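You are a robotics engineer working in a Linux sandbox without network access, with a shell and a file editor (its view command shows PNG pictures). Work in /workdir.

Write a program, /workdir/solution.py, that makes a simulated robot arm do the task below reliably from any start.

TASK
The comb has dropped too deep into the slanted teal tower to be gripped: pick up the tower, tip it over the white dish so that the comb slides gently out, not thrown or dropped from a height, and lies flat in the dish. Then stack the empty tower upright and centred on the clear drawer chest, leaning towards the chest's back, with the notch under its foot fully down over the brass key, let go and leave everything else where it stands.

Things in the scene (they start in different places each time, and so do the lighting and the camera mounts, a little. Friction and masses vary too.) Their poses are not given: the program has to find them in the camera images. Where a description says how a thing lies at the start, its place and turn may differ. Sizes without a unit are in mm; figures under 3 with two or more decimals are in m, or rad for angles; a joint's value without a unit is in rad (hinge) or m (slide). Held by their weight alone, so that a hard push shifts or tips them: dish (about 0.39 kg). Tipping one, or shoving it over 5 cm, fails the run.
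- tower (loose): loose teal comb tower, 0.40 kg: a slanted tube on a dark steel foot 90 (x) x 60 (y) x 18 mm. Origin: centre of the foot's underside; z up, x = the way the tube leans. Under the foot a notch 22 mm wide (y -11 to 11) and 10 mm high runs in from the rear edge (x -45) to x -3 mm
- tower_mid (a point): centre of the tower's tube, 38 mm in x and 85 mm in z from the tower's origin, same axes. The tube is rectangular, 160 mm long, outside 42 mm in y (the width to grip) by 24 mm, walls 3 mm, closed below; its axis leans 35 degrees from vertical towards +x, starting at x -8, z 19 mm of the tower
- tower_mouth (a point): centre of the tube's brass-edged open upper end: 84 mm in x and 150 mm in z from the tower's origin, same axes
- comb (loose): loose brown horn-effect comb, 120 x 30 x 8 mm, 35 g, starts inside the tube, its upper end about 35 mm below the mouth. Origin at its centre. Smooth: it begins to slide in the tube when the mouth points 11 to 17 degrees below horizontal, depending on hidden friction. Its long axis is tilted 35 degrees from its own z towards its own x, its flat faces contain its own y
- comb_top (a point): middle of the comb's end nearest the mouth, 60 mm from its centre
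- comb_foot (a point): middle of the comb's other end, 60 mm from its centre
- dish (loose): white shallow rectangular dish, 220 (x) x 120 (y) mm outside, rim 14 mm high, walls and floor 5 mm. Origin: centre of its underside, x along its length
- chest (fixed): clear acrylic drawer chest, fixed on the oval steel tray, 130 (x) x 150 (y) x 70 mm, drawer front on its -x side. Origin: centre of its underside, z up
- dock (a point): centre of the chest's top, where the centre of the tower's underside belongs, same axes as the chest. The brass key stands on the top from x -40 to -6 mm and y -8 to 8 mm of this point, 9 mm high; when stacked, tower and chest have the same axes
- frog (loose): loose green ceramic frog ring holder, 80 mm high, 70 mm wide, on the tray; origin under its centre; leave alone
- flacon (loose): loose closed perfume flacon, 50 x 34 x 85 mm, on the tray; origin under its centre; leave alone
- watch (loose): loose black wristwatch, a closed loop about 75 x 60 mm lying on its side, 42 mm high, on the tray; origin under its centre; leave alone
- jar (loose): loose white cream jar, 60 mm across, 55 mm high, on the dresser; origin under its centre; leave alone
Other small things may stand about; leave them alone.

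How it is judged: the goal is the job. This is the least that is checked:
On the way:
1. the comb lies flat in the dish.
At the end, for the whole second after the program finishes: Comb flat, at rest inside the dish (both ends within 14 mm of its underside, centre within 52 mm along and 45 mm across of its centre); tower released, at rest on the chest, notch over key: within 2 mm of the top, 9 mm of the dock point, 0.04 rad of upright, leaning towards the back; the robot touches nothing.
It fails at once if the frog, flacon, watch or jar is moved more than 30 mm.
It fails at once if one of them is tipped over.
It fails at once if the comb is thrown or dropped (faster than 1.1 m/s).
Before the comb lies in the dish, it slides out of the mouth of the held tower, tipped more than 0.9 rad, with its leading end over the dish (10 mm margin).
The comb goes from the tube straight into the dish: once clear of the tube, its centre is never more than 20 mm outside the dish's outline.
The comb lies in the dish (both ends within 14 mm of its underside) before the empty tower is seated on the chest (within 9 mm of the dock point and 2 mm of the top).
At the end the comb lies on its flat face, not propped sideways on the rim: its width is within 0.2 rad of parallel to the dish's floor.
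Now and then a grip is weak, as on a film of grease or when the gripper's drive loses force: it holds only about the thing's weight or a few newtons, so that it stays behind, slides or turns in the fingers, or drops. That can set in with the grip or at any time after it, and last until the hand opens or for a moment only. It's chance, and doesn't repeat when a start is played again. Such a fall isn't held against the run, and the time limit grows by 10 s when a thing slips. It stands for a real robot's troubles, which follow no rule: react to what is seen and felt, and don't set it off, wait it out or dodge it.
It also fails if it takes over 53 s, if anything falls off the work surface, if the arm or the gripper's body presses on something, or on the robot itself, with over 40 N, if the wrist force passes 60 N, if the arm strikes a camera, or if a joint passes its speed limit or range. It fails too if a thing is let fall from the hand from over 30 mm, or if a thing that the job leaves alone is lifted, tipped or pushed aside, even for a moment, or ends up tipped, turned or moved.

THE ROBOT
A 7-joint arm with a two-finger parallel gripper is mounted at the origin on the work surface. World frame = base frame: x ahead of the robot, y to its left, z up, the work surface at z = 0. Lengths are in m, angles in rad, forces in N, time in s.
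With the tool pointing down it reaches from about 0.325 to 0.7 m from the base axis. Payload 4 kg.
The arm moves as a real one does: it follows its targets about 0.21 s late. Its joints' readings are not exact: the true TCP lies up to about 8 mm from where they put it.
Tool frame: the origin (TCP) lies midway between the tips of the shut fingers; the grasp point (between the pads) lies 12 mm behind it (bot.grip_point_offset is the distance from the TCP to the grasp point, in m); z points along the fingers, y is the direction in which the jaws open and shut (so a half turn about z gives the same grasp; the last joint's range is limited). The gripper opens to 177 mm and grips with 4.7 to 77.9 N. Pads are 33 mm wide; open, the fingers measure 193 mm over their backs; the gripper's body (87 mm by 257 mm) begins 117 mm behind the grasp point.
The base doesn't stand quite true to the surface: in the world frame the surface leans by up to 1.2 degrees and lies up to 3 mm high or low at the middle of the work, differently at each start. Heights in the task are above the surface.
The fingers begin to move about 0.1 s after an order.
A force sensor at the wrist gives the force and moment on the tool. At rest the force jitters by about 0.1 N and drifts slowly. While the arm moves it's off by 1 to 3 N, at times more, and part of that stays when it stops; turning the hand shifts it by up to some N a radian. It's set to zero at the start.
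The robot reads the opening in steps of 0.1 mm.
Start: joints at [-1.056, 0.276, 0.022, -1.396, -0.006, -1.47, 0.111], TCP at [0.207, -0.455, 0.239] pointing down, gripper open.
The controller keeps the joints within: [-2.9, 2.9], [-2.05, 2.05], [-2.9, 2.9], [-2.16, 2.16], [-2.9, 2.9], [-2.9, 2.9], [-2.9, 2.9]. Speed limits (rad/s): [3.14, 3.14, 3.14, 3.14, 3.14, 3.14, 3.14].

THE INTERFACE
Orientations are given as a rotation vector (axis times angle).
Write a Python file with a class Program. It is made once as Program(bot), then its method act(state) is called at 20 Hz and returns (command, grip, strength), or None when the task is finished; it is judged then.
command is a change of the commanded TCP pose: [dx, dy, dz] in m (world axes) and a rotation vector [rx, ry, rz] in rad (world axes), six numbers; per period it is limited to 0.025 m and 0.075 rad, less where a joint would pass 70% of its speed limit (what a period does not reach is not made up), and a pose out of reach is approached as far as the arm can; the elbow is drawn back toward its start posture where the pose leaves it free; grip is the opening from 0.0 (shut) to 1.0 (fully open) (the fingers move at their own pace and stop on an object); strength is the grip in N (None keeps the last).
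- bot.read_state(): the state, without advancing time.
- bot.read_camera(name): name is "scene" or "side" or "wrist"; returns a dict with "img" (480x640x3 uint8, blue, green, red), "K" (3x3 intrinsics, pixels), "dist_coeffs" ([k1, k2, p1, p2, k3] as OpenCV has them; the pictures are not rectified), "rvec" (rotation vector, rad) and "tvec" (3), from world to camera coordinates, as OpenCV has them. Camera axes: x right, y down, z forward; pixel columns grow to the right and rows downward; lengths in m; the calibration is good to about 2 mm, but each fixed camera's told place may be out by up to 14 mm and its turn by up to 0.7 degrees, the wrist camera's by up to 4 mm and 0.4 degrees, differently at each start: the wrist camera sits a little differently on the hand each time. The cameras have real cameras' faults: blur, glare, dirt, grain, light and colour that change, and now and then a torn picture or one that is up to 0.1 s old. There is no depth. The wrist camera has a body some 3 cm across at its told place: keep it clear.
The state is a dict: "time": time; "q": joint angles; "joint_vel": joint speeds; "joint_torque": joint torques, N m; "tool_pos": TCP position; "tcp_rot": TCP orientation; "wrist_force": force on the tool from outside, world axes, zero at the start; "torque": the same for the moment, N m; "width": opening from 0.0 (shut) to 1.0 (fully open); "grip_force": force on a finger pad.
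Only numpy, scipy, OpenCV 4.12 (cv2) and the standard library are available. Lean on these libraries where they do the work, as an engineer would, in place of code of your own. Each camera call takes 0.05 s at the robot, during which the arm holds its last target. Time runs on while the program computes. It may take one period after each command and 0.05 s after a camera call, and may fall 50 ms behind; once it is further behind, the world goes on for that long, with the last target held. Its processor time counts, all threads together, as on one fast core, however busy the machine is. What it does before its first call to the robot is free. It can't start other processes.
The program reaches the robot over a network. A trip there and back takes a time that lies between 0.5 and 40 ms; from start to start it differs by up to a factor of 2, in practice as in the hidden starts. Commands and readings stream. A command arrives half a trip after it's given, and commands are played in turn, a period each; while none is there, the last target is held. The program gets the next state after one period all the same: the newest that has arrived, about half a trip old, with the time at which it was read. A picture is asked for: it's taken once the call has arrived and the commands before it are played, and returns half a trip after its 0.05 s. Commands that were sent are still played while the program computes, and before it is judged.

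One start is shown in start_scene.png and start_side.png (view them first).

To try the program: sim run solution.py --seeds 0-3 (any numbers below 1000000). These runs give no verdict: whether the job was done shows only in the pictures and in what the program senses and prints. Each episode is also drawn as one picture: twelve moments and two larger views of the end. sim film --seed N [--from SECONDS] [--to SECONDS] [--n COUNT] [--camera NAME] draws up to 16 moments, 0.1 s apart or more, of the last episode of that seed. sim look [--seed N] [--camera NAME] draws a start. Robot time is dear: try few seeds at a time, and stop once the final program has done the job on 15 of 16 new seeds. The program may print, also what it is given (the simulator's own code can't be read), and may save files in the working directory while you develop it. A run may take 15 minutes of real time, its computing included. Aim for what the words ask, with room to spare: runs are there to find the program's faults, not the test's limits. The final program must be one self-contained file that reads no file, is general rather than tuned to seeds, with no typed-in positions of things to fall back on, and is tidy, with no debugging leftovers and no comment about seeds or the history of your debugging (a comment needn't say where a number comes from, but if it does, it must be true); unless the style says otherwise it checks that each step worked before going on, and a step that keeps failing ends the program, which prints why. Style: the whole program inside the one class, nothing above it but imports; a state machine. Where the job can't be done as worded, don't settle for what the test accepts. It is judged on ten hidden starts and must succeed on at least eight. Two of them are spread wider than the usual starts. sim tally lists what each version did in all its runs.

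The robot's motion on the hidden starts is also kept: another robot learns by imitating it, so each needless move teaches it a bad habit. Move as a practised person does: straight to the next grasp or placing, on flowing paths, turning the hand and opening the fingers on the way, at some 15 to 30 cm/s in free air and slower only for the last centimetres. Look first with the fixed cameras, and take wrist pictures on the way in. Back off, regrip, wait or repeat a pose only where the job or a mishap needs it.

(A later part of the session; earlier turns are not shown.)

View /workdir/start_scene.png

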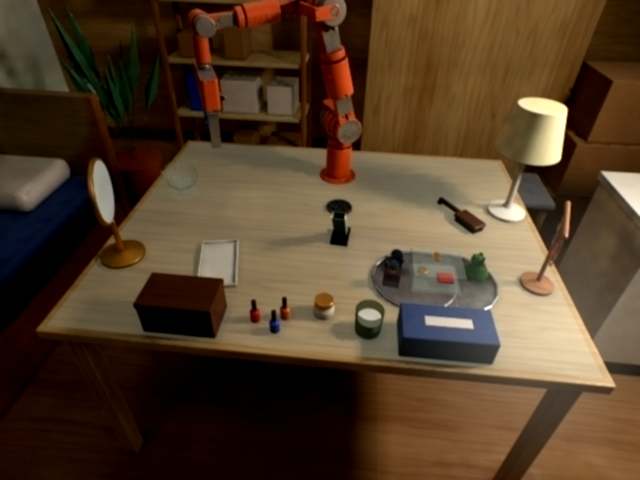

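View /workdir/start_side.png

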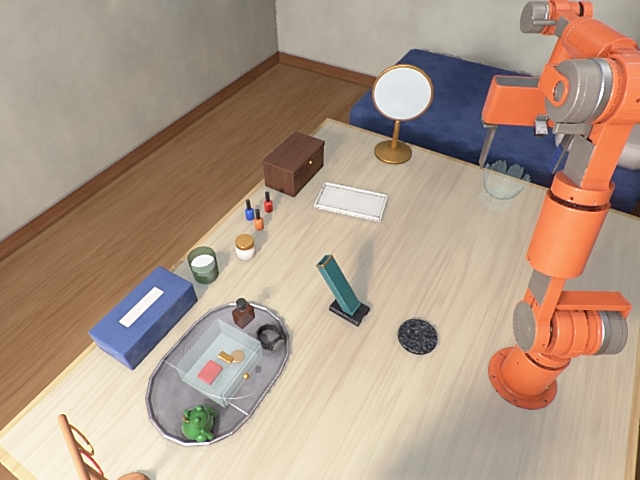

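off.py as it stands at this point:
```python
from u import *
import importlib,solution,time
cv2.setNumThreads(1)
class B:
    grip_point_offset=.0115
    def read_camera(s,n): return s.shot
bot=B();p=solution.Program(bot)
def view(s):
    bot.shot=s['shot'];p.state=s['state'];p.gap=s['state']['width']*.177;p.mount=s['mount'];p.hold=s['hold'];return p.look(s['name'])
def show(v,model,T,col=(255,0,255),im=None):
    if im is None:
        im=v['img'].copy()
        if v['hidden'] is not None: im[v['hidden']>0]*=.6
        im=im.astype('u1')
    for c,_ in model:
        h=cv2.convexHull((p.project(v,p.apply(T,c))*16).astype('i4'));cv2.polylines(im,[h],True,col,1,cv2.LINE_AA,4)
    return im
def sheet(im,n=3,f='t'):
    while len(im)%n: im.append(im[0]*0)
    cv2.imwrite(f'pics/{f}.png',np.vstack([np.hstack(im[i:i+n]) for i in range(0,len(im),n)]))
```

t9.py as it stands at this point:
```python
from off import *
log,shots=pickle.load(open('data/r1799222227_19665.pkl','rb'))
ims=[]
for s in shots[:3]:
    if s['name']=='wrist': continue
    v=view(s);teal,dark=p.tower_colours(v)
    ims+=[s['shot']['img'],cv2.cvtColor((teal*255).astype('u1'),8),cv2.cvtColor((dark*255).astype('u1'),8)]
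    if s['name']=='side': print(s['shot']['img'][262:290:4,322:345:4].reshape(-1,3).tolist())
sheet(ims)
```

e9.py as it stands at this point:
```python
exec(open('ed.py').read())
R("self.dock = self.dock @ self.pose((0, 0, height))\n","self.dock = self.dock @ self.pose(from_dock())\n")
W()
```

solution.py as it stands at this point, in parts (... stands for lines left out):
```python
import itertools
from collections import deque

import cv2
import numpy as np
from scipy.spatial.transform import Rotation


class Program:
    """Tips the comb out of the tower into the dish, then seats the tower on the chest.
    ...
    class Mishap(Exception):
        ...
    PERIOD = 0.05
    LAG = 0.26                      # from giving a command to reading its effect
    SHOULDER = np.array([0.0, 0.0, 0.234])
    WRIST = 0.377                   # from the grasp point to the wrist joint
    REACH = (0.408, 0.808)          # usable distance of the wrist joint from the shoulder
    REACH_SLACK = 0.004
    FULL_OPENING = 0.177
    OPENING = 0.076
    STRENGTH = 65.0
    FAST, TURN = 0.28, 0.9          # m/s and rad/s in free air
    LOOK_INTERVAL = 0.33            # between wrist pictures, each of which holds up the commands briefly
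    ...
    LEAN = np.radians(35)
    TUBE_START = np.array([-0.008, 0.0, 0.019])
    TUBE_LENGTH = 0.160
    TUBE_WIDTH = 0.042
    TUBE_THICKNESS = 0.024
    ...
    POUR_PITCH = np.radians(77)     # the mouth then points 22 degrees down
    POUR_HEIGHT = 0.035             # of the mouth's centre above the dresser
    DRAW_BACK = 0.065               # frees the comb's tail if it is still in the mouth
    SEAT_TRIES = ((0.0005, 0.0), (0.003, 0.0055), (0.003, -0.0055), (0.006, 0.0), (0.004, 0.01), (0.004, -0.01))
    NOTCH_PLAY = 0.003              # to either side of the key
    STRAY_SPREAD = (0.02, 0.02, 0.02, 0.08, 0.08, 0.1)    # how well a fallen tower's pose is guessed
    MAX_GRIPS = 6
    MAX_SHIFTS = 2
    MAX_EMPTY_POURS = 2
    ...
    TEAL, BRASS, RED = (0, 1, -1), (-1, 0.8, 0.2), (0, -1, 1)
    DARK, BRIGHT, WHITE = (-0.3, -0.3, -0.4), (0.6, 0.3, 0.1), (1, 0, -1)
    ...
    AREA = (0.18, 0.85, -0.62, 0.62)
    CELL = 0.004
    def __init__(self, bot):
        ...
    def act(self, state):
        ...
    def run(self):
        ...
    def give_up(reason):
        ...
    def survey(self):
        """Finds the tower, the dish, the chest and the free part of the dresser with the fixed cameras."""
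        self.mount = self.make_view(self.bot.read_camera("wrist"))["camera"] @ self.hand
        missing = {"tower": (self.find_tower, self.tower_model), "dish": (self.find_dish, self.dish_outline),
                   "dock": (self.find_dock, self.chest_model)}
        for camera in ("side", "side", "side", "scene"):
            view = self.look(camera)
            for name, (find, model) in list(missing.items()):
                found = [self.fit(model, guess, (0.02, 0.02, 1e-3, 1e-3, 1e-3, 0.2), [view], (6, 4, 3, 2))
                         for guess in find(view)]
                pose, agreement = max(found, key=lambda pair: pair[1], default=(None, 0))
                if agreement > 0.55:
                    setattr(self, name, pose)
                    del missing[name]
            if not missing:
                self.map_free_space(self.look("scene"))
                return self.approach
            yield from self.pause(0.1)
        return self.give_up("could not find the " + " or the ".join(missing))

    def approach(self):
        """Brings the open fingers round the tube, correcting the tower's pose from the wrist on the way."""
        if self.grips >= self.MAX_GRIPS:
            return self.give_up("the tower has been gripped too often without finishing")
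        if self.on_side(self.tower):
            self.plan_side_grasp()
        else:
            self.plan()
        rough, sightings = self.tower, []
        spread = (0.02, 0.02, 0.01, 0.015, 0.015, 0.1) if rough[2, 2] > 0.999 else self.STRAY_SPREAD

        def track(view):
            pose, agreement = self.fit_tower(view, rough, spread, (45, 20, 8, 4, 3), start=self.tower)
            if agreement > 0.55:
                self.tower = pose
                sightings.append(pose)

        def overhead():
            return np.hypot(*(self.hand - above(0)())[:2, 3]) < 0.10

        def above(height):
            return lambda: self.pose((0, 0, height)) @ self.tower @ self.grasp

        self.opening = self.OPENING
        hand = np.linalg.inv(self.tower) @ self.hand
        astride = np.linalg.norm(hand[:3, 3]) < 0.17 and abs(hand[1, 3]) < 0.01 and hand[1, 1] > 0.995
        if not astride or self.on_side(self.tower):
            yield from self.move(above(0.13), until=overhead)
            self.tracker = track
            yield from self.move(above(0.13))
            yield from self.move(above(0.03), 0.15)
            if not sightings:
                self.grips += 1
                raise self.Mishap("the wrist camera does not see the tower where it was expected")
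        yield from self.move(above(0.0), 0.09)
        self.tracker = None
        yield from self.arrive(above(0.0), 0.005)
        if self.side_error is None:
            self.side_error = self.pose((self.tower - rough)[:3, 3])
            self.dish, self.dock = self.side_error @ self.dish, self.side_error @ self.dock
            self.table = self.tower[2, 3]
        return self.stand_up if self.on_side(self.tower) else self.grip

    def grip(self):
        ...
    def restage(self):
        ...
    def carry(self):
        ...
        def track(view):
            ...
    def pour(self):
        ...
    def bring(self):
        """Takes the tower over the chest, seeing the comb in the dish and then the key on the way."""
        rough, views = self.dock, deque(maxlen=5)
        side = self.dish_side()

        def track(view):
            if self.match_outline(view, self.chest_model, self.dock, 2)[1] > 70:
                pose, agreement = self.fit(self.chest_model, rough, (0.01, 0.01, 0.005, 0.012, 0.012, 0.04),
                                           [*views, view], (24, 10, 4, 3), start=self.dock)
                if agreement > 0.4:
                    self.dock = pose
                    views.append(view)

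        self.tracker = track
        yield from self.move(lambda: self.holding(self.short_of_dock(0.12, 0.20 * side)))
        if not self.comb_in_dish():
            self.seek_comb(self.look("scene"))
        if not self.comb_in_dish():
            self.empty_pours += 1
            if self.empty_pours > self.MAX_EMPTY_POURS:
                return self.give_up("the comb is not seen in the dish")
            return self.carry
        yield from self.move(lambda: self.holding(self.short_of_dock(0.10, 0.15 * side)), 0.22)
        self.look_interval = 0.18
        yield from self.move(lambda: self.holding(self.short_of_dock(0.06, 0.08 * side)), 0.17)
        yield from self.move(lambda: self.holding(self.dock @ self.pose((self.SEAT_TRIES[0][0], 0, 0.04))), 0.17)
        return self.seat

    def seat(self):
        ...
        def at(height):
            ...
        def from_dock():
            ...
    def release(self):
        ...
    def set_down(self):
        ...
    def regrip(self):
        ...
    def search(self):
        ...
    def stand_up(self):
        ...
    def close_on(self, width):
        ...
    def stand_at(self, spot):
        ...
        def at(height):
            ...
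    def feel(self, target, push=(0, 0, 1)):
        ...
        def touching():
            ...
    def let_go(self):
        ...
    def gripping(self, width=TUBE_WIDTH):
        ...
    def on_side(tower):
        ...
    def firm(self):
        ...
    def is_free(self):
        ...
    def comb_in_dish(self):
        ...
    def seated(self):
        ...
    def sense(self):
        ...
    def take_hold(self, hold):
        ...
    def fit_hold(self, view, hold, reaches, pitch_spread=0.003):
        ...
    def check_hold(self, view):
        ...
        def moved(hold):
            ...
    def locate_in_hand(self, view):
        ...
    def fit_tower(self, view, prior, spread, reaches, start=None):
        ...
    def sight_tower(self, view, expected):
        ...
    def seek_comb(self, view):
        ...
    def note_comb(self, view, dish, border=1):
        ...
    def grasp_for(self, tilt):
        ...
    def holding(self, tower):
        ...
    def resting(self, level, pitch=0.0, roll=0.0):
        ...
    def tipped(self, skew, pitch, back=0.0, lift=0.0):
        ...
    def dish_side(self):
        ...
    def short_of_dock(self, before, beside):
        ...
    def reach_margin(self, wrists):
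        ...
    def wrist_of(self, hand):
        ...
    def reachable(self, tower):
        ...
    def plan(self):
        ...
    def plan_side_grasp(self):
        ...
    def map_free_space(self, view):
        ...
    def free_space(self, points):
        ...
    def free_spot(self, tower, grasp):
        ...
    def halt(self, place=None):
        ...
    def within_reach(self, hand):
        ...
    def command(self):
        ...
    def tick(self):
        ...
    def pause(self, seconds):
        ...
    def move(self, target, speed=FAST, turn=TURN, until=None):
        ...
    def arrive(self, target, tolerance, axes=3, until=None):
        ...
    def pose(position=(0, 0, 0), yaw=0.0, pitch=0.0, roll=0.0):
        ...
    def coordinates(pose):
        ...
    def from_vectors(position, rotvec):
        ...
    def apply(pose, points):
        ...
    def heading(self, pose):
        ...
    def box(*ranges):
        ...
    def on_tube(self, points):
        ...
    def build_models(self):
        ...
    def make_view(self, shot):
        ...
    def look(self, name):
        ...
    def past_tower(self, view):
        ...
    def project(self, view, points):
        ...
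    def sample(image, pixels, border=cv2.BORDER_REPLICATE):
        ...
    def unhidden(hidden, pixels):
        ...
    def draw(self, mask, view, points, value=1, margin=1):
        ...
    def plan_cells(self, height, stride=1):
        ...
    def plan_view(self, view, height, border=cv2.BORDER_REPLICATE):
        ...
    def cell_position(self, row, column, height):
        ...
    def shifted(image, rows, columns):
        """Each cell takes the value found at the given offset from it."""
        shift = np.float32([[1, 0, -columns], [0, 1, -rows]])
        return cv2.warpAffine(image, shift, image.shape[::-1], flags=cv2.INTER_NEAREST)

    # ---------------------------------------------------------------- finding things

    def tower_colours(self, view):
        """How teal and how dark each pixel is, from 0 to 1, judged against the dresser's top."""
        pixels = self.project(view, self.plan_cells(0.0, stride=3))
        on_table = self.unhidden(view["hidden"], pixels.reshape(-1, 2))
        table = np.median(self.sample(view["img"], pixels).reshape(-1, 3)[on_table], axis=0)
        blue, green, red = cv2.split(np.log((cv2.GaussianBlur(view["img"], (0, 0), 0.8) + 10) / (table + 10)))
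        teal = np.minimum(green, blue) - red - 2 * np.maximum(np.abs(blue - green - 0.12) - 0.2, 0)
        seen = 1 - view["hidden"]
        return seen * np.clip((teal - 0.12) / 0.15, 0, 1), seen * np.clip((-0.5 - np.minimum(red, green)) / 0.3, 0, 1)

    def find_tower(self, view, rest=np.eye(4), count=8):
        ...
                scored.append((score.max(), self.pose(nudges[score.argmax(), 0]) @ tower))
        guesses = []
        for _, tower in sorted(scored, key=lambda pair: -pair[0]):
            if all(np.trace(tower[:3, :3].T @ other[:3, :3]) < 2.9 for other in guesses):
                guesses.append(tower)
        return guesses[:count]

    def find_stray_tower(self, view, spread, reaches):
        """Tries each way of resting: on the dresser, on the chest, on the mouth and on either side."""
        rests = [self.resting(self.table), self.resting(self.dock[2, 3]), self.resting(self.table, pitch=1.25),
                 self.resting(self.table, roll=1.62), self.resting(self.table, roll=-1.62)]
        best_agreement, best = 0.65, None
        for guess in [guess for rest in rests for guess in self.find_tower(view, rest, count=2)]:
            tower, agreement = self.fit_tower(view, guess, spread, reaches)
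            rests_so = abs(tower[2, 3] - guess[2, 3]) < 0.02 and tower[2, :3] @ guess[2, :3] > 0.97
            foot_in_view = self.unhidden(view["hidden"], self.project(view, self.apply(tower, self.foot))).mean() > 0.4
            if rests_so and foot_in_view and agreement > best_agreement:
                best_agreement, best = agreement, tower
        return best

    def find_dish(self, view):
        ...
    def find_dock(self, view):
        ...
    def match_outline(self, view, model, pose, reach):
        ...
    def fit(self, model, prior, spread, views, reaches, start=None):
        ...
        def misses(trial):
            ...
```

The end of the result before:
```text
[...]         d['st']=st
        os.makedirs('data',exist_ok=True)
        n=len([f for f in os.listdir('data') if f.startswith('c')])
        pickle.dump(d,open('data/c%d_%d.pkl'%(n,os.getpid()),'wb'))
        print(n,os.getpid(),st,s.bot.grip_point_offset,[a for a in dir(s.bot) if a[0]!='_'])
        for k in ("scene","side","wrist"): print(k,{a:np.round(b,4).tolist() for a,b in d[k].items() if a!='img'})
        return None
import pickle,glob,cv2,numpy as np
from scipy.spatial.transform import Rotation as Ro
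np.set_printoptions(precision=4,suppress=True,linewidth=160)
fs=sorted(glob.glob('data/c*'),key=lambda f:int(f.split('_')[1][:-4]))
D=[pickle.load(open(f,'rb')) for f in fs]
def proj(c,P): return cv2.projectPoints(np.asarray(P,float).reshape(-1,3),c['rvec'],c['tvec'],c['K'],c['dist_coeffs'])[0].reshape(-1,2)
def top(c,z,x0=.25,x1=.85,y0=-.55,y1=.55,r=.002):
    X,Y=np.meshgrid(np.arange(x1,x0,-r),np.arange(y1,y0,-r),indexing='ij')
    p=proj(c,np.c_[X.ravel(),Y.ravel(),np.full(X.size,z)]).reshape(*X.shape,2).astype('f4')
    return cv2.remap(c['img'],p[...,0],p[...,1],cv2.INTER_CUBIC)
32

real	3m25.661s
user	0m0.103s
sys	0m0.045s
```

```bash
cd /workdir && cat > sv.py <<'E'
from off import *
import itertools
SETS=[]
for d in D: SETS.append([dict(name=n,shot=d[n],state=d['st'],mount=None,hold=None) for n in('side','scene')])
for f in sorted(glob.glob('data/s1*.pkl')): SETS.append(pickle.load(open(f,'rb'))[:2])
SETS.append(pickle.load(open('data/r1799222227_19665.pkl','rb'))[1][1:3])
SP=(0.02, 0.02, 1e-3, 1e-3, 1e-3, 0.2)
def best(model,guesses,v):
    return max([p.fit(model,g,SP,[v],(6,4,3,2)) for g in guesses],key=lambda x:x[1],default=(np.eye(4),0))
def c(T): return p.coordinates(T)[[0,1,3]].round(3)
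E
cat > t9.py <<'E'
from sv import *
def standing(self,views,count=6):
    places=np.vstack([self.box((-0.03,0.03),(-0.018,0.018),(0.012,)),self.on_tube(self.box((0,),(0,),np.linspace(0.03,0.15,6)))])
    plans=[]
    for view in views:
        red=np.log(cv2.GaussianBlur(view["img"][...,2],(0,0),1.2)+20)
        shade=np.clip((cv2.morphologyEx(red,cv2.MORPH_BLACKHAT,np.ones((41,41)))-0.1)/0.3,0,1)
        at={h:self.plan_view(dict(view,img=shade),h,cv2.BORDER_CONSTANT) for h in set(places[:,2])}
        plans.append([at[h] for h in places[:,2]])
    scored=[]
    for yaw in np.radians(np.arange(-180,180,10)):
        offsets=self.apply(self.pose(yaw=yaw),places)/self.CELL
        cover=[cv2.blur(sum(self.shifted(m,*o[:2]) for m,o in zip(plan,offsets)),(3,3))/len(places) for plan in plans]
        _,peak,_,(col,row)=cv2.minMaxLoc(cover[0]*cv2.dilate(cover[1],np.ones((11,11))))
        scored.append((peak,self.pose(self.cell_position(row,col,0.0),yaw)))
    scored.sort(key=lambda x:-x[0])
    return scored
for i,S in enumerate(SETS):
    V=[view(s) for s in S]
    T,a=best(p.tower_model,p.find_tower(V[0]),V[0])
    t=time.process_time();sc=standing(p,V);t=time.process_time()-t
    T2,a2=best(p.tower_model,[g for _,g in sc[:8]],V[0])
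    a3=p.fit(p.tower_model,T2,SP,[V[1]],(12,8,4,3,2))[1]
    far=[k for k,g in sc if np.linalg.norm((g-T2)[:3,3])>.08]
    Di,ad=best(p.dish_outline,p.find_dish(V[0]),V[0]);Do,ao=best(p.chest_model,p.find_dock(V[0]),V[0])
    print(i,'old',c(T),'%.2f'%a,'new',c(T2),'%.2f scene %.2f'%(a2,a3),'top %.2f dyaw %.2f far %.2f'%(sc[0][0],c(sc[0][1])[2]-c(T2)[2],max(far+[0])),'t%.2f'%t,'| dish',c(Di),'%.2f dock'%ad,c(Do),'%.2f'%ao)
E
python3 t9.py
```

```text
0 old [ 0.451  0.045 -0.382] 0.95 new [ 0.451  0.045 -0.382] 0.95 scene 0.83 top 1.00 dyaw -0.14 far 0.91 t0.53 | dish [ 0.513 -0.268  0.165] 1.00 dock [ 0.567  0.372 -0.091] 0.99
1 old [ 0.538  0.062 -0.33 ] 0.95 new [ 0.538  0.062 -0.33 ] 0.95 scene 0.88 top 1.00 dyaw -0.02 far 0.98 t0.67 | dish [0.581 0.26  0.23 ] 0.68 dock [ 0.591 -0.171  0.004] 1.00
2 old [0.514 0.069 0.27 ] 0.95 new [0.515 0.069 0.27 ] 0.94 scene 0.81 top 1.00 dyaw -0.27 far 0.86 t0.51 | dish [ 0.561 -0.311 -0.313] 1.00 dock [ 0.619  0.347 -0.201] 1.00
3 old [ 0.539 -0.063  0.218] 0.96 new [ 0.539 -0.063  0.222] 0.95 scene 0.86 top 1.00 dyaw -0.05 far 0.99 t0.46 | dish [ 0.58  -0.341 -0.206] 1.00 dock [ 0.608  0.363 -0.186] 0.99
4 old [ 0.54  -0.039 -0.284] 0.93 new [ 0.54  -0.039 -0.264] 0.95 scene 0.85 top 1.00 dyaw -0.08 far 0.85 t0.45 | dish [ 0.553  0.167 -0.314] 0.99 dock [ 0.591 -0.317 -0.1  ] 0.98
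5 old [0.546 0.025 0.47 ] 0.95 new [0.546 0.025 0.46 ] 0.95 scene 0.83 top 1.00 dyaw -0.29 far 1.00 t0.52 | dish [ 0.571  0.326 -0.246] 1.00 dock [ 0.561 -0.36  -0.012] 1.00
6 old [0.583 0.096 0.446] 0.96 new [0.582 0.096 0.43 ] 0.96 scene 0.84 top 1.00 dyaw -0.26 far 0.93 t0.51 | dish [ 0.599  0.283 -0.185] 0.89 dock [ 0.525 -0.19   0.188] 1.00
7 old [ 0.589  0.004 -0.142] 0.96 new [ 0.589  0.004 -0.135] 0.95 scene 0.81 top 1.00 dyaw -0.04 far 1.00 t0.49 | dish [0.633 0.318 0.226] 1.00 dock [ 0.559 -0.278 -0.197] 1.00
8 old [ 0.539  0.109 -0.392] 0.95 new [ 0.539  0.109 -0.388] 0.96 scene 0.91 top 1.00 dyaw -0.14 far 0.82 t0.57 | dish [ 0.597 -0.291 -0.082] 1.00 dock [0.557 0.362 0.017] 0.99
9 old [ 0.497  0.089 -0.201] 0.95 new [ 0.497  0.088 -0.185] 0.95 scene 0.81 top 1.00 dyaw -0.16 far 0.80 t0.62 | dish [0.527 0.352 0.293] 0.91 dock [ 0.53  -0.189 -0.044] 1.00
10 old [ 0.568 -0.035 -0.049] 0.97 new [ 0.568 -0.035 -0.046] 0.97 scene 0.81 top 1.00 dyaw -0.13 far 0.92 t0.63 | dish [ 0.596 -0.272  0.253] 0.95 dock [ 0.582  0.321 -0.116] 0.97
11 old [ 0.45  -0.017  0.014] 0.83 new [ 0.45  -0.017  0.014] 0.83 scene 0.78 top 1.00 dyaw -0.19 far 0.66 t0.75 | dish [ 0.657 -0.287 -0.251] 1.00 dock [ 0.502  0.395 -0.145] 1.00
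12 old [ 0.625 -0.081 -0.222] 0.93 new [ 0.625 -0.081 -0.225] 0.93 scene 0.78 top 1.00 dyaw -0.12 far 1.00 t0.70 | dish [0.565 0.157 0.131] 1.00 dock [ 0.53  -0.336 -0.005] 1.00
13 old [ 0.554 -0.032  0.279] 0.98 new [ 0.554 -0.032  0.301] 0.98 scene 0.81 top 1.00 dyaw -0.13 far 1.00 t0.43 | dish [0.578 0.161 0.238] 0.99 dock [ 0.592 -0.286  0.023] 1.00
14 old [0.558 0.105 0.172] 0.93 new [0.558 0.105 0.183] 0.95 scene 0.76 top 1.00 dyaw -0.18 far 0.73 t0.58 | dish [ 0.61   0.23  -0.231] 1.00 dock [ 0.616 -0.319 -0.176] 1.00
15 old [0.609 0.082 0.215] 0.96 new [0.609 0.082 0.222] 0.96 scene 0.78 top 1.00 dyaw -0.22 far 1.00 t0.60 | dish [0.512 0.289 0.145] 1.00 dock [ 0.619 -0.309 -0.052] 1.00
16 old [ 0.452 -0.099 -0.011] 0.92 new [ 0.452 -0.099  0.01 ] 0.92 scene 0.83 top 1.00 dyaw -0.18 far 0.89 t0.65 | dish [ 0.624 -0.316 -0.329] 0.89 dock [0.48  0.208 0.   ] 0.99
17 old [ 0.483 -0.073 -0.142] 0.97 new [ 0.483 -0.073 -0.145] 0.97 scene 0.89 top 1.00 dyaw -0.20 far 1.00 t0.48 | dish [0.517 0.184 0.016] 1.00 dock [ 0.539 -0.298 -0.061] 1.00
18 old [0.433 0.056 0.179] 0.96 new [0.433 0.056 0.171] 0.96 scene 0.70 top 1.00 dyaw -0.17 far 0.81 t0.39 | dish [ 0.594  0.349 -0.317] 0.90 dock [ 0.553 -0.285  0.107] 1.00
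19 old [0.487 0.041 0.159] 0.99 new [0.487 0.041 0.157] 0.98 scene 0.79 top 1.00 dyaw -0.16 far 0.88 t0.45 | dish [ 0.514 -0.194  0.24 ] 0.99 dock [0.533 0.324 0.146] 1.00
20 old [ 0.576 -0.011 -0.296] 0.94 new [ 0.576 -0.012 -0.292] 0.94 scene 0.79 top 1.00 dyaw -0.06 far 0.87 t0.46 | dish [ 0.569  0.34  -0.063] 1.00 dock [ 0.558 -0.28  -0.221] 1.00
21 old [ 0.504  0.051 -0.262] 0.97 new [ 0.503  0.051 -0.245] 0.97 scene 0.81 top 1.00 dyaw -0.10 far 0.89 t0.44 | dish [ 0.615 -0.326 -0.129] 0.87 dock [0.609 0.3   0.162] 1.00
22 old [ 0.61  -0.084 -0.038] 0.97 new [ 0.61  -0.084 -0.036] 0.97 scene 0.74 top 1.00 dyaw -0.14 far 0.87 t0.45 | dish [ 0.588 -0.282  0.135] 1.00 dock [0.549 0.334 0.09 ] 1.00
23 old [ 0.536  0.006 -0.061] 0.94 new [ 0.536  0.006 -0.063] 0.95 scene 0.88 top 1.00 dyaw -0.11 far 0.88 t0.43 | dish [ 0.509 -0.195 -0.3  ] 0.98 dock [0.542 0.331 0.014] 1.00
24 old [0.596 0.049 0.535] 0.95 new [0.596 0.049 0.536] 0.95 scene 0.78 top 1.00 dyaw -0.19 far 0.85 t0.44 | dish [ 0.551 -0.253  0.076] 1.00 dock [ 0.494  0.345 -0.203] 0.99
25 old [0.496 0.034 0.078] 0.95 new [0.496 0.034 0.077] 0.95 scene 0.84 top 1.00 dyaw -0.08 far 0.78 t0.48 | dish [ 0.577 -0.273  0.128] 1.00 dock [ 0.487  0.294 -0.016] 1.00
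26 old [ 0.547 -0.    -0.716] 0.95 new [ 0.547 -0.    -0.713] 0.95 scene 0.89 top 1.00 dyaw 0.02 far 0.89 t0.72 | dish [ 0.618  0.219 -0.149] 0.85 dock [ 0.504 -0.273  0.087] 1.00
27 old [0.556 0.063 0.335] 0.98 new [0.556 0.063 0.332] 0.98 scene 0.76 top 1.00 dyaw -0.16 far 0.91 t0.66 | dish [ 0.557 -0.319  0.155] 0.99 dock [0.531 0.317 0.195] 1.00
28 old [ 0.519  0.003 -0.538] 0.93 new [ 0.519  0.003 -0.534] 0.94 scene 0.78 top 1.00 dyaw -0.16 far 0.91 t0.66 | dish [ 0.518 -0.348  0.271] 1.00 dock [ 0.543  0.318 -0.074] 1.00
29 old [ 0.51  -0.058 -0.249] 0.94 new [ 0.51  -0.058 -0.242] 0.92 scene 0.85 top 1.00 dyaw -0.11 far 1.00 t1.01 | dish [ 0.584  0.357 -0.137] 1.00 dock [ 0.611 -0.322  0.032] 1.00
30 old [ 0.501 -0.025 -0.582] 0.89 new [ 0.501 -0.025 -0.577] 0.90 scene 0.92 top 1.00 dyaw -0.12 far 0.87 t0.44 | dish [ 0.568 -0.206 -0.01 ] 0.84 dock [ 0.503  0.258 -0.232] 1.00
31 old [0.44  0.109 0.254] 0.95 new [0.44  0.109 0.258] 0.95 scene 0.85 top 1.00 dyaw -0.26 far 0.82 t0.68 | dish [0.638 0.173 0.131] 1.00 dock [ 0.504 -0.352  0.05 ] 1.00
32 old [0.518 0.017 0.64 ] 0.95 new [0.518 0.017 0.631] 0.95 scene 0.81 top 1.00 dyaw -0.11 far 0.92 t0.50 | dish [0.495 0.226 0.212] 0.80 dock [ 0.569 -0.377  0.181] 1.00
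33 old [ 0.518 -0.103 -0.081] 0.97 new [ 0.518 -0.103 -0.084] 0.97 scene 0.84 top 1.00 dyaw -0.09 far 1.00 t0.52 | dish [ 0.622  0.265 -0.228] 0.97 dock [ 0.583 -0.358  0.163] 1.00
34 old [0.493 0.087 0.053] 0.99 new [0.493 0.087 0.052] 0.99 scene 0.80 top 1.00 dyaw -0.23 far 0.90 t0.46 | dish [ 0.579  0.309 -0.003] 0.97 dock [ 0.592 -0.198 -0.008] 1.00
35 old [ 0.543 -0.01  -0.351] 0.98 new [ 0.543 -0.01  -0.361] 0.98 scene 0.86 top 1.00 dyaw -0.51 far 1.00 t0.82 | dish [0.538 0.204 0.324] 0.99 dock [ 0.583 -0.279  0.074] 1.00
36 old [ 0.446 -0.038 -0.531] 0.90 new [ 0.446 -0.038 -0.545] 0.90 scene 0.71 top 1.00 dyaw -0.15 far 0.91 t0.44 | dish [0.494 0.3   0.208] 1.00 dock [ 0.561 -0.315 -0.066] 1.00
37 old [0.448 0.017 0.26 ] 0.98 new [0.448 0.017 0.249] 0.98 scene 0.70 top 1.00 dyaw -0.25 far 0.87 t0.46 | dish [ 0.494 -0.337 -0.089] 1.00 dock [ 0.47   0.301 -0.078] 1.00
38 old [ 0.439 -0.037 -0.122] 0.95 new [ 0.439 -0.036 -0.127] 0.95 scene 0.89 top 1.00 dyaw -0.05 far 0.78 t0.43 | dish [ 0.496 -0.308  0.033] 0.95 dock [0.463 0.225 0.189] 1.00
39 old [0.59  0.073 0.069] 0.95 new [0.59  0.073 0.06 ] 0.94 scene 0.89 top 1.00 dyaw -0.06 far 0.95 t0.50 | dish [ 0.617 -0.208  0.145] 1.00 dock [ 0.607  0.331 -0.029] 1.00
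40 old [ 0.497 -0.067  0.35 ] 0.96 new [ 0.497 -0.067  0.354] 0.96 scene 0.81 top 1.00 dyaw -0.18 far 0.90 t0.51 | dish [ 0.642 -0.263  0.29 ] 0.97 dock [0.556 0.314 0.149] 0.99
41 old [0.469 0.035 0.066] 0.96 new [0.469 0.035 0.065] 0.96 scene 0.81 top 1.00 dyaw -0.07 far 0.81 t0.56 | dish [0.536 0.187 0.17 ] 0.98 dock [ 0.565 -0.304 -0.165] 1.00
42 old [ 0.44  -0.067  0.007] 0.96 new [ 0.44  -0.067  0.005] 0.96 scene 0.86 top 1.00 dyaw -0.18 far 1.00 t0.60 | dish [0.583 0.382 0.296] 0.97 dock [ 0.583 -0.355  0.28 ] 1.00
43 old [ 0.599  0.022 -0.328] 0.95 new [ 0.599  0.022 -0.324] 0.95 scene 0.81 top 1.00 dyaw -0.02 far 0.82 t0.42 | dish [ 0.581 -0.221 -0.224] 0.76 dock [0.551 0.312 0.034] 1.00
44 old [ 0.604 -0.702  1.684] 0.59 new [0.464 0.061 0.881] 0.84 scene 0.82 top 0.80 dyaw -0.18 far 0.70 t0.39 | dish [ 0.637 -0.267  0.143] 0.95 dock [0.548 0.398 0.021] 1.00
```

```bash
cd /workdir && cat > e9.py <<'E'
exec(open('ed.py').read())
B('        missing = {"tower"','    def approach(self):','''        missing = {"tower": (self.tower_model, self.find_tower), "dish": (self.dish_outline, self.find_dish),
                   "dock": (self.chest_model, self.find_dock)}
        for _ in range(4):
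            side, scene = self.look("side"), self.look("scene")
            for name, (model, find) in list(missing.items()):
                searches = [partial(find, side), partial(find, scene)]
                if name == "tower":
                    searches.append(partial(self.find_faint_tower, side, scene))
                pose = self.locate(model, searches, side, scene)
                if pose is not None:
                    setattr(self, name, pose)
                    del missing[name]
            if not missing:
                self.map_free_space(scene)
                return self.approach
            yield from self.pause(0.1)
        return self.give_up("could not find the " + " or the ".join(missing))

''')
R("from collections import deque\n","from collections import deque\nfrom functools import partial\n")
R('''    def tower_colours(self, view):''','''    def locate(self, model, searches, side, scene):
        """The first guess that fits the side picture clearly, or else the one that fits both pictures best."""
        spread = (0.02, 0.02, 1e-3, 1e-3, 1e-3, 0.2)
        best_agreement, best = 1.25, None
        for search in searches:
            found = [self.fit(model, guess, spread, [side], (6, 4, 3, 2)) for guess in search()]
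            for pose, agreement in sorted(found, key=lambda pair: -pair[1])[:3]:
                if agreement > 0.85:
                    return pose
                agreement += self.fit(model, pose, spread, [scene], (12, 8, 4, 3, 2))[1]
                if agreement > best_agreement:
                    best_agreement, best = agreement, pose
        return best

    def tower_colours(self, view):''')
R('''    def find_stray_tower(''','''    def find_faint_tower(self, side, scene):
        """For when glare takes its colour: guesses at which both cameras see a slim, darker thing of its shape."""
        places = np.vstack([self.box((-0.03, 0.03), (-0.018, 0.018), (0.012,)),
                            self.on_tube(self.box((0,), (0,), np.linspace(0.03, 0.15, 6)))])
        plans = []
        for view in (side, scene):
            red = np.log(cv2.GaussianBlur(view["img"][..., 2], (0, 0), 1.2) + 20)
            shade = np.clip((cv2.morphologyEx(red, cv2.MORPH_BLACKHAT, np.ones((41, 41))) - 0.1) / 0.3, 0, 1)
            plans.append([self.plan_view(dict(view, img=shade), z, cv2.BORDER_CONSTANT) for z in places[:, 2]])
        yaws, scores = np.radians(np.arange(-180, 180, 15)), []
        for yaw in yaws:
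            offsets = self.apply(self.pose(yaw=yaw), places) / self.CELL
            covers = [sum(self.shifted(plan, *offset[:2]) for plan, offset in zip(levels, offsets)) for levels in plans]
            scores.append(cv2.blur(covers[0], (5, 5)) * cv2.dilate(covers[1], np.ones((11, 11))))
        scores, guesses = np.array(scores), []
        for _ in range(8):
            turn, row, column = np.unravel_index(scores.argmax(), scores.shape)
            guesses.append(self.pose(self.cell_position(row, column, 0.0), yaws[turn]))
            scores[np.cos(yaws - yaws[turn]) > 0.8, max(row - 12, 0):row + 13, max(column - 12, 0):column + 13] = 0
        return guesses

    def find_stray_tower(''')
W()
E
python3 e9.py; cat > t9.py <<'E'
from sv import *
from functools import partial
import sys
rng=np.random.default_rng(0)
def loc(name,V,only=False):
    model,find={"tower": (p.tower_model, p.find_tower), "dish": (p.dish_outline, p.find_dish),"dock": (p.chest_model, p.find_dock)}[name]
    s=[partial(find,V[0]),partial(find,V[1])]+([partial(p.find_faint_tower,*V)] if name=='tower' else [])
    return p.locate(model,s[-1:] if only else s,*V)
def veil(v,T,a,n):
    u=p.project(v,T[:3,3]);y,x=np.mgrid[:480,:640];m=(a*np.exp(-((x-u[0])**2+(y-u[1])**2)/2/70**2))[...,None]
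    return dict(v,img=np.clip(v['img']*(1-m)+m*np.array([165,175,190])+rng.normal(0,n,(480,640,3)),0,255).astype('f4'))
def d(A,T):
    if A is None: return 'NONE'
    e=p.coordinates(np.linalg.inv(T)@A);return 'ok' if np.hypot(*e[:2])<.012 and abs(e[3])<.12 else 'BAD%s'%e[[0,1,3]].round(2)
k=int(sys.argv[1])
for i,S in list(enumerate(SETS))[k::4]:
    V=[view(s) for s in S];o=[]
    for name in('tower','dish','dock'):
        T=loc(name,V)
        if T is None: o.append(name+' MISSING');continue
        o+=['|',name,c(T),d(loc(name,V,True),T)]+[d(loc(name,[veil(V[0],T,a,6),V[1]]),T) for a in(.45,.65)]
    print(i,*o)
E
for k in 0 1 2 3; do python3 t9.py $k > o$k.txt & done; wait; sort -n o[0-3].txt
```

```text
0 | tower [ 0.451  0.045 -0.382] ok ok ok | dish [ 0.513 -0.268  0.165] ok ok ok | dock [ 0.567  0.372 -0.091] ok ok ok
1 | tower [ 0.538  0.062 -0.33 ] ok ok ok | dish [0.581 0.26  0.23 ] ok ok ok | dock [ 0.591 -0.171  0.004] ok ok ok
2 | tower [0.514 0.069 0.27 ] ok ok ok | dish [ 0.561 -0.311 -0.313] ok ok ok | dock [ 0.619  0.347 -0.201] ok ok ok
3 | tower [ 0.539 -0.063  0.218] ok ok NONE | dish [ 0.58  -0.341 -0.206] ok ok ok | dock [ 0.608  0.363 -0.186] ok ok ok
4 | tower [ 0.54  -0.039 -0.284] ok ok ok | dish [ 0.553  0.167 -0.314] ok ok ok | dock [ 0.591 -0.317 -0.1  ] ok ok ok
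5 | tower [0.546 0.025 0.47 ] ok ok ok | dish [ 0.571  0.326 -0.246] ok ok ok | dock [ 0.561 -0.36  -0.012] ok ok ok
6 | tower [0.583 0.096 0.446] ok ok ok | dish [ 0.599  0.283 -0.185] ok ok ok | dock [ 0.525 -0.19   0.188] ok ok ok
7 | tower [ 0.589  0.004 -0.142] ok ok ok | dish [0.633 0.318 0.226] ok ok ok | dock [ 0.559 -0.278 -0.197] NONE ok NONE
8 | tower [ 0.539  0.109 -0.392] ok ok ok | dish [ 0.597 -0.291 -0.082] NONE ok ok | dock [0.557 0.362 0.017] BAD[ 0.01  0.   -0.14] ok BAD[ 0.05 -0.   -0.14]
9 | tower [ 0.497  0.089 -0.201] ok ok ok | dish [0.527 0.352 0.293] ok ok ok | dock [ 0.53  -0.189 -0.044] ok ok ok
10 | tower [ 0.568 -0.035 -0.049] ok ok NONE | dish [ 0.596 -0.272  0.253] ok ok BAD[ 0.02 -0.01  0.  ] | dock [ 0.582  0.321 -0.116] ok ok ok
11 | tower [ 0.45  -0.017  0.014] ok ok ok | dish [ 0.657 -0.287 -0.251] ok ok ok | dock [ 0.502  0.395 -0.145] NONE ok BAD[-0.   -0.03 -0.01]
12 | tower [ 0.625 -0.081 -0.222] ok ok ok | dish [0.565 0.157 0.131] ok ok ok | dock [ 0.53  -0.336 -0.005] ok ok ok
13 | tower [ 0.554 -0.032  0.279] ok ok NONE | dish [0.578 0.161 0.238] ok ok ok | dock [ 0.592 -0.286  0.023] ok ok ok
14 | tower [0.558 0.105 0.172] ok ok ok | dish [ 0.61   0.23  -0.231] BAD[0.03 0.   0.  ] BAD[ 0.02 -0.   -0.01] BAD[ 0.02  0.   -0.  ] | dock [ 0.616 -0.319 -0.176] NONE ok NONE
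15 | tower [0.609 0.082 0.215] ok ok NONE | dish [0.512 0.289 0.145] BAD[ 0.03 -0.    0.  ] ok ok | dock [ 0.619 -0.309 -0.052] ok ok ok
16 | tower [ 0.452 -0.099 -0.011] ok ok ok | dish [ 0.624 -0.316 -0.329] ok ok ok | dock [0.48  0.208 0.   ] ok ok ok
17 | tower [ 0.483 -0.073 -0.142] ok ok BAD[0.   0.01 0.22] | dish [0.517 0.184 0.016] ok ok ok | dock [ 0.539 -0.298 -0.061] ok ok BAD[0.01 0.   0.12]
18 | tower [0.433 0.056 0.179] ok ok ok | dish [ 0.594  0.349 -0.317] ok ok ok | dock [ 0.553 -0.285  0.107] ok ok BAD[0.01 0.   0.26]
19 | tower [0.487 0.041 0.159] ok ok ok | dish [ 0.514 -0.194  0.24 ] ok ok ok | dock [0.533 0.324 0.146] ok ok ok
20 | tower [ 0.576 -0.011 -0.296] ok ok ok | dish [ 0.569  0.34  -0.063] BAD[0.02 0.   0.  ] ok ok | dock [ 0.558 -0.28  -0.221] BAD[0.   0.   0.14] ok BAD[0.02 0.03 0.43]
21 | tower [ 0.504  0.051 -0.262] ok ok NONE | dish [ 0.615 -0.326 -0.129] ok BAD[ 0.   -0.01 -0.17] ok | dock [0.609 0.3   0.162] NONE ok BAD[ 0.01  0.06 -2.56]
22 | tower [ 0.61  -0.084 -0.038] ok ok NONE | dish [ 0.588 -0.282  0.135] ok ok ok | dock [0.549 0.334 0.09 ] ok ok BAD[-0.01 -0.03 -0.11]
23 | tower [ 0.536  0.006 -0.061] ok ok ok | dish [ 0.509 -0.195 -0.3  ] ok ok ok | dock [0.542 0.331 0.014] NONE ok BAD[ 0.02  0.08 -2.64]
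24 | tower [0.596 0.049 0.535] ok ok NONE | dish [ 0.551 -0.253  0.076] BAD[-0.02  0.   -0.  ] ok BAD[-0.03  0.   -0.07] | dock [ 0.494  0.345 -0.203] NONE ok BAD[-0.04  0.01  0.02]
25 | tower [0.496 0.034 0.078] ok ok BAD[ 0.07  0.36 -0.44] | dish [ 0.577 -0.273  0.128] ok ok ok | dock [ 0.487  0.294 -0.016] ok ok ok
26 | tower [ 0.547 -0.    -0.716] ok ok ok dish MISSING | dock [ 0.504 -0.273  0.087] ok ok ok
27 | tower [0.556 0.063 0.335] ok ok BAD[ 0.02 -0.01 -0.21] | dish [ 0.557 -0.319  0.155] ok ok ok | dock [0.531 0.317 0.195] ok ok BAD[ 0.01 -0.   -0.15]
28 | tower [ 0.519  0.003 -0.538] ok ok NONE | dish [ 0.518 -0.348  0.271] ok ok ok | dock [ 0.543  0.318 -0.074] ok ok ok
29 | tower [ 0.51  -0.058 -0.249] ok ok ok | dish [ 0.584  0.357 -0.137] NONE ok ok | dock [ 0.611 -0.322  0.032] ok ok ok
30 | tower [ 0.501 -0.025 -0.582] ok ok ok | dish [ 0.568 -0.206 -0.01 ] ok ok ok | dock [ 0.503  0.258 -0.232] ok ok ok
31 | tower [0.44  0.109 0.254] ok ok BAD[-0.01  0.    0.14] | dish [0.638 0.173 0.131] ok ok BAD[-0.02  0.   -0.01] | dock [ 0.504 -0.352  0.05 ] ok ok BAD[-0.01  0.    0.27]
32 | tower [0.518 0.017 0.64 ] ok ok BAD[-0.1  -0.22 -0.78] | dish [0.495 0.226 0.212] ok ok ok | dock [ 0.569 -0.377  0.181] ok ok BAD[-0.02  0.03  0.14]
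33 | tower [ 0.518 -0.103 -0.081] ok ok ok | dish [ 0.622  0.265 -0.228] ok ok NONE | dock [ 0.583 -0.358  0.163] ok ok BAD[-0.01  0.    0.01]
34 | tower [0.493 0.087 0.053] ok ok ok | dish [ 0.579  0.309 -0.003] ok ok ok | dock [ 0.592 -0.198 -0.008] ok ok ok
35 | tower [ 0.543 -0.01  -0.351] ok ok BAD[ 0.09 -0.07 -0.35] | dish [0.538 0.204 0.324] ok ok ok | dock [ 0.583 -0.279  0.074] ok ok ok
36 | tower [ 0.446 -0.038 -0.531] ok ok NONE | dish [0.494 0.3   0.208] ok ok ok | dock [ 0.561 -0.315 -0.066] ok ok ok
37 | tower [0.448 0.017 0.26 ] ok ok ok | dish [ 0.494 -0.337 -0.089] BAD[ 0.03  0.   -0.  ] ok BAD[0.03 0.   0.01] | dock [ 0.47   0.301 -0.078] ok ok BAD[ 0.03  0.01 -0.22]
38 | tower [ 0.439 -0.037 -0.122] ok ok ok | dish [ 0.496 -0.308  0.033] ok ok BAD[ 0.02 -0.01 -0.11] | dock [0.463 0.225 0.189] ok ok ok
39 | tower [0.59  0.073 0.069] ok ok ok | dish [ 0.617 -0.208  0.145] ok BAD[ 0.03  0.   -0.  ] ok | dock [ 0.607  0.331 -0.029] ok ok BAD[ 0.02  0.   -0.05]
40 | tower [ 0.497 -0.067  0.35 ] ok ok NONE | dish [ 0.642 -0.263  0.29 ] ok ok ok | dock [0.556 0.314 0.149] ok ok ok
41 | tower [0.469 0.035 0.066] ok ok ok | dish [0.536 0.187 0.17 ] ok ok BAD[ 0.02 -0.    0.03] | dock [ 0.565 -0.304 -0.165] ok ok ok
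42 | tower [ 0.44  -0.067  0.007] ok ok ok | dish [0.583 0.382 0.296] ok ok ok | dock [ 0.583 -0.355  0.28 ] ok ok ok
43 | tower [ 0.599  0.022 -0.328] ok ok BAD[ 0.01  0.02 -0.38] | dish [ 0.581 -0.221 -0.224] ok ok BAD[0.   0.02 0.13] | dock [0.551 0.312 0.034] ok ok ok
44 | tower [0.464 0.06  0.896] ok BAD[ 0.   -0.03 -0.02] BAD[ 0.   -0.03  0.02] | dish [ 0.637 -0.267  0.143] ok ok ok | dock [0.548 0.398 0.021] NONE ok NONE
```

```bash
cd /workdir && cat > e9.py <<'E'
exec(open('ed.py').read())
B('    def locate(self, model','    def tower_colours','''    def locate(self, model, searches, side, scene):
        """The guess that best fits the side picture and, counting half, the scene; searches on while in doubt."""
        spread = (0.02, 0.02, 1e-3, 1e-3, 1e-3, 0.2)
        best_merit, best = 0.75, None
        for search in searches:
            found = [self.fit(model, guess, spread, [side], (6, 4, 3, 2)) for guess in search()]
            for pose, agreement in sorted(found, key=lambda pair: -pair[1])[:2]:
                merit = agreement + 0.5 * self.fit(model, pose, spread, [scene], (12, 8, 4, 3, 2))[1]
                if merit > best_merit:
                    best_merit, best = merit, pose
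            if best_merit > 1.0:
                break
        return best

''')
W()
E
python3 e9.py; sed -i 's/d(loc(name,V,True),T)\]/]/; s/for a in(.45,.65)/for a in(.4,.55)/' t9.py
for k in 0 1 2 3; do python3 t9.py $k > o$k.txt & done; wait; sort -n o[0-3].txt
```

```text
0 | tower [ 0.451  0.045 -0.382] ok ok | dish [ 0.513 -0.268  0.165] ok ok | dock [ 0.567  0.372 -0.091] ok ok
1 | tower [ 0.538  0.062 -0.33 ] ok ok | dish [0.581 0.26  0.23 ] ok ok | dock [ 0.591 -0.171  0.004] ok ok
2 | tower [0.514 0.069 0.27 ] ok ok | dish [ 0.561 -0.311 -0.313] ok ok | dock [ 0.619  0.347 -0.201] ok ok
3 | tower [ 0.539 -0.063  0.218] ok ok | dish [ 0.58  -0.341 -0.206] ok ok | dock [ 0.608  0.363 -0.186] ok ok
4 | tower [ 0.54  -0.039 -0.284] ok ok | dish [ 0.553  0.167 -0.314] ok ok | dock [ 0.591 -0.317 -0.1  ] ok ok
5 | tower [0.546 0.025 0.459] ok ok | dish [ 0.571  0.326 -0.246] ok ok | dock [ 0.561 -0.36  -0.012] ok ok
6 | tower [0.583 0.096 0.446] BAD[ 0.   -0.01  0.16] ok | dish [ 0.599  0.283 -0.185] ok ok | dock [ 0.525 -0.19   0.188] ok ok
7 | tower [ 0.589  0.004 -0.142] ok ok | dish [0.633 0.318 0.226] ok ok | dock [ 0.559 -0.278 -0.197] ok ok
8 | tower [ 0.539  0.109 -0.402] ok BAD[0.02 0.02 0.2 ] | dish [ 0.597 -0.291 -0.082] ok ok | dock [0.557 0.362 0.017] ok ok
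9 | tower [ 0.497  0.088 -0.192] BAD[ 0.02 -0.   -0.1 ] BAD[ 0.01 -0.   -0.06] | dish [0.527 0.352 0.293] ok ok | dock [ 0.53  -0.189 -0.044] ok ok
10 | tower [ 0.568 -0.035 -0.049] ok ok | dish [ 0.596 -0.272  0.253] ok ok | dock [ 0.582  0.321 -0.116] ok ok
11 | tower [ 0.45  -0.017  0.014] ok ok | dish [ 0.657 -0.287 -0.251] ok ok | dock [ 0.502  0.395 -0.145] ok BAD[ 0.37 -0.42 -1.62]
12 | tower [ 0.625 -0.081 -0.222] ok ok | dish [0.565 0.157 0.131] ok ok | dock [ 0.53  -0.336 -0.005] ok BAD[ 0.   -0.    0.12]
13 | tower [ 0.554 -0.032  0.279] ok ok | dish [0.578 0.161 0.238] ok ok | dock [ 0.592 -0.286  0.023] ok ok
14 | tower [0.558 0.105 0.172] ok ok | dish [ 0.61   0.23  -0.231] BAD[ 0.02 -0.   -0.01] BAD[0.02 0.   0.  ] | dock [ 0.616 -0.319 -0.176] ok ok
15 | tower [0.609 0.082 0.233] ok ok | dish [0.512 0.289 0.145] ok ok | dock [ 0.619 -0.309 -0.052] ok ok
16 | tower [ 0.452 -0.099  0.01 ] ok ok | dish [ 0.624 -0.316 -0.329] ok ok | dock [0.48  0.208 0.   ] ok ok
17 | tower [ 0.483 -0.073 -0.142] ok BAD[0.   0.   0.18] | dish [0.517 0.184 0.016] ok ok | dock [ 0.539 -0.298 -0.061] ok ok
18 | tower [0.433 0.056 0.179] ok ok | dish [ 0.594  0.349 -0.317] ok ok | dock [ 0.553 -0.285  0.107] ok BAD[0.26 0.22 0.58]
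19 | tower [0.487 0.041 0.159] ok ok | dish [ 0.514 -0.194  0.24 ] ok ok | dock [0.533 0.324 0.146] ok ok
20 | tower [ 0.576 -0.012 -0.281] BAD[0.04 0.   0.13] BAD[ 0.04 -0.    0.09] | dish [ 0.569  0.34  -0.063] ok ok | dock [ 0.558 -0.28  -0.221] ok ok
21 | tower [ 0.504  0.051 -0.262] ok ok | dish [ 0.615 -0.326 -0.129] ok ok | dock [0.609 0.3   0.162] ok ok
22 | tower [ 0.61  -0.084 -0.038] ok ok | dish [ 0.588 -0.282  0.135] ok ok | dock [0.549 0.334 0.09 ] ok BAD[-0.01 -0.03 -0.15]
23 | tower [ 0.536  0.006 -0.061] BAD[-0.   -0.01  0.13] ok | dish [ 0.509 -0.195 -0.3  ] ok ok | dock [0.542 0.331 0.014] ok BAD[ 0.02  0.08 -2.65]
24 | tower [0.596 0.049 0.543] ok ok | dish [ 0.551 -0.253  0.076] ok ok | dock [ 0.494  0.345 -0.203] ok ok
25 | tower [0.496 0.034 0.078] ok ok | dish [ 0.577 -0.273  0.128] ok ok | dock [ 0.487  0.294 -0.016] ok BAD[ 0.31 -0.35 -1.86]
26 | tower [ 0.547 -0.    -0.716] ok ok | dish [ 0.618  0.219 -0.149] ok ok | dock [ 0.504 -0.273  0.087] ok ok
27 | tower [0.556 0.063 0.335] ok BAD[0.03 0.   0.02] | dish [ 0.557 -0.319  0.155] ok ok | dock [0.531 0.317 0.195] ok ok
28 | tower [ 0.519  0.003 -0.538] ok ok | dish [ 0.518 -0.348  0.271] ok ok | dock [ 0.543  0.318 -0.074] ok ok
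29 | tower [ 0.51  -0.058 -0.249] ok ok | dish [ 0.584  0.357 -0.137] ok ok | dock [ 0.611 -0.322  0.032] ok ok
30 | tower [ 0.501 -0.025 -0.597] ok ok | dish [ 0.568 -0.206 -0.01 ] ok ok | dock [ 0.503  0.258 -0.232] ok ok
31 | tower [0.44  0.109 0.254] ok BAD[-0.01  0.    0.09] | dish [0.638 0.173 0.131] ok ok | dock [ 0.504 -0.352  0.05 ] ok ok
32 | tower [0.518 0.017 0.64 ] ok ok | dish [0.495 0.226 0.212] ok ok | dock [ 0.569 -0.377  0.181] ok BAD[-0.03  0.04  0.2 ]
33 | tower [ 0.518 -0.103 -0.081] ok ok | dish [ 0.622  0.265 -0.228] ok ok | dock [ 0.583 -0.358  0.163] ok ok
34 | tower [0.493 0.087 0.053] ok ok | dish [ 0.579  0.309 -0.003] ok ok | dock [ 0.592 -0.198 -0.008] ok ok
35 | tower [ 0.543 -0.01  -0.351] ok BAD[ 0.09 -0.09  0.43] | dish [0.538 0.204 0.324] ok ok | dock [ 0.583 -0.279  0.074] ok ok
36 | tower [ 0.446 -0.038 -0.531] ok ok | dish [0.494 0.3   0.208] ok ok | dock [ 0.561 -0.315 -0.066] ok BAD[ 0.   -0.    0.13]
37 | tower [0.448 0.017 0.26 ] ok ok | dish [ 0.494 -0.337 -0.089] ok ok | dock [ 0.47   0.301 -0.078] ok ok
38 | tower [ 0.439 -0.037 -0.122] ok ok | dish [ 0.496 -0.308  0.033] ok ok | dock [0.463 0.225 0.189] ok ok
39 | tower [0.59  0.073 0.069] BAD[ 0.02 -0.   -0.09] BAD[ 0.02 -0.    0.02] | dish [ 0.617 -0.208  0.145] ok ok | dock [ 0.607  0.331 -0.029] ok BAD[ 0.02  0.   -0.11]
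40 | tower [ 0.497 -0.067  0.35 ] ok ok | dish [ 0.642 -0.263  0.29 ] ok ok | dock [0.556 0.314 0.149] ok ok
41 | tower [0.469 0.035 0.066] ok ok | dish [0.536 0.187 0.17 ] ok ok | dock [ 0.565 -0.304 -0.165] ok ok
42 | tower [ 0.44  -0.067  0.007] ok ok | dish [0.583 0.382 0.296] ok ok | dock [ 0.583 -0.355  0.28 ] ok ok
43 | tower [ 0.599  0.022 -0.328] BAD[0.   0.01 0.23] BAD[0.   0.01 0.19] | dish [ 0.581 -0.221 -0.224] ok ok | dock [0.551 0.312 0.034] ok ok
44 | tower [0.48  0.05  1.106] BAD[-0.   -0.01 -0.19] BAD[-0.   -0.01 -0.19] | dish [ 0.637 -0.267  0.143] ok ok | dock [0.548 0.398 0.021] ok BAD[ 0.24 -0.45 -2.17]
```

```bash
cd /workdir && cat > e9.py <<'E'
exec(open('ed.py').read())
R("if best_merit > 1.0:","if best_merit > 1.25:")
R('''0, 0.04))), 0.17)
        return self.seat
''','''0, 0.04))), 0.17)
        return self.seat if views else self.give_up("the wrist camera does not see the key")
''')
W()
E
python3 e9.py
for k in 0 1 2 3; do python3 t9.py $k > o$k.txt & done; wait; sort -n o[0-3].txt | grep -E "BAD|NONE|MISS"; sort -n o[0-3].txt | awk -F'dish' '{print $2}' | cut -c1-24 | tr '\n' ' '
```

```text
11 | tower [ 0.45  -0.017  0.014] ok ok | dish [ 0.657 -0.287 -0.251] ok ok | dock [ 0.502  0.395 -0.145] ok BAD[-0.01 -0.03 -0.17]
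12 | tower [ 0.625 -0.081 -0.222] ok ok | dish [0.565 0.157 0.131] ok ok | dock [ 0.53  -0.336 -0.005] ok BAD[ 0.   -0.    0.12]
14 | tower [0.558 0.105 0.172] ok ok | dish [ 0.61   0.23  -0.231] BAD[ 0.02 -0.   -0.01] BAD[0.02 0.   0.  ] | dock [ 0.616 -0.319 -0.176] ok ok
15 | tower [0.609 0.082 0.233] ok ok | dish [0.512 0.289 0.145] ok BAD[0.02 0.   0.01] | dock [ 0.619 -0.309 -0.052] ok ok
18 | tower [0.433 0.056 0.179] ok ok | dish [ 0.594  0.349 -0.317] ok ok | dock [ 0.553 -0.285  0.107] ok BAD[0.01 0.   0.21]
21 | tower [ 0.504  0.051 -0.262] ok ok | dish [ 0.616 -0.326 -0.129] BAD[ 0.   -0.01 -0.17] ok | dock [0.609 0.3   0.162] ok ok
22 | tower [ 0.61  -0.084 -0.038] ok ok | dish [ 0.588 -0.282  0.135] ok ok | dock [0.549 0.334 0.09 ] ok BAD[-0.01 -0.03 -0.15]
23 | tower [ 0.536  0.006 -0.061] ok ok | dish [ 0.509 -0.195 -0.3  ] ok ok | dock [0.542 0.331 0.014] ok BAD[ 0.02  0.08 -2.65]
27 | tower [0.556 0.063 0.335] ok BAD[0.03 0.   0.02] | dish [ 0.557 -0.319  0.155] ok ok | dock [0.531 0.317 0.195] ok ok
32 | tower [0.518 0.017 0.64 ] ok ok | dish [0.495 0.226 0.212] ok ok | dock [ 0.569 -0.377  0.181] ok BAD[-0.03  0.04  0.2 ]
35 | tower [ 0.543 -0.01  -0.351] ok BAD[ 0.09 -0.09  0.43] | dish [0.538 0.204 0.324] ok ok | dock [ 0.583 -0.279  0.074] ok ok
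36 | tower [ 0.446 -0.038 -0.531] ok ok | dish [0.494 0.3   0.208] ok ok | dock [ 0.561 -0.315 -0.066] ok BAD[ 0.   -0.    0.13]
39 | tower [0.59  0.073 0.069] ok ok | dish [ 0.617 -0.208  0.145] ok ok | dock [ 0.607  0.331 -0.029] ok BAD[ 0.02  0.   -0.11]
43 | tower [ 0.599  0.022 -0.328] ok BAD[0.   0.01 0.19] | dish [ 0.581 -0.221 -0.224] ok ok | dock [0.551 0.312 0.034] ok ok
44 | tower [0.464 0.06  0.896] BAD[0.4  0.26 1.87] BAD[0.4  0.26 1.83] | dish [ 0.637 -0.267  0.143] ok ok | dock [0.548 0.398 0.021] ok BAD[ 0.24 -0.45 -2.17]
 [ 0.513 -0.268  0.165]   [0.581 0.26  0.23 ] ok   [ 0.561 -0.311 -0.313]   [ 0.58  -0.341 -0.206]   [ 0.553  0.167 -0.314]   [ 0.571  0.326 -0.246]   [ 0.599  0.283 -0.185]   [0.633 0.318 0.226] ok   [ 0.597 -0.291 -0.082]   [0.527 0.352 0.293] ok   [ 0.596 -0.272  0.253]   [ 0.657 -0.287 -0.251]   [0.565 0.157 0.131] ok   [0.578 0.161 0.238] ok   [ 0.61   0.23  -0.231]   [0.512 0.289 0.145] ok   [ 0.624 -0.316 -0.329]   [0.517 0.184 0.016] ok   [ 0.594  0.349 -0.317]   [ 0.514 -0.194  0.24 ]   [ 0.569  0.34  -0.063]   [ 0.616 -0.326 -0.129]   [ 0.588 -0.282  0.135]   [ 0.509 -0.195 -0.3  ]   [ 0.551 -0.253  0.076]   [ 0.577 -0.273  0.128]   [ 0.618  0.219 -0.149]   [ 0.557 -0.319  0.155]   [ 0.518 -0.348  0.271]   [ 0.584  0.357 -0.137]   [ 0.568 -0.206 -0.01 ]   [0.638 0.173 0.131] ok   [0.495 0.226 0.212] ok   [ 0.622  0.265 -0.228]   [ 0.579  0.309 -0.003]   [0.538 0.204 0.324] ok   [0.494 0.3   0.208] ok   [ 0.494 -0.337 -0.089]   [ 0.496 -0.308  0.033]   [ 0.617 -0.208  0.145]   [ 0.642 -0.263  0.29 ]   [0.536 0.187 0.17 ] ok   [0.583 0.382 0.296] ok   [ 0.581 -0.221 -0.224]   [ 0.637 -0.267  0.143]
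```

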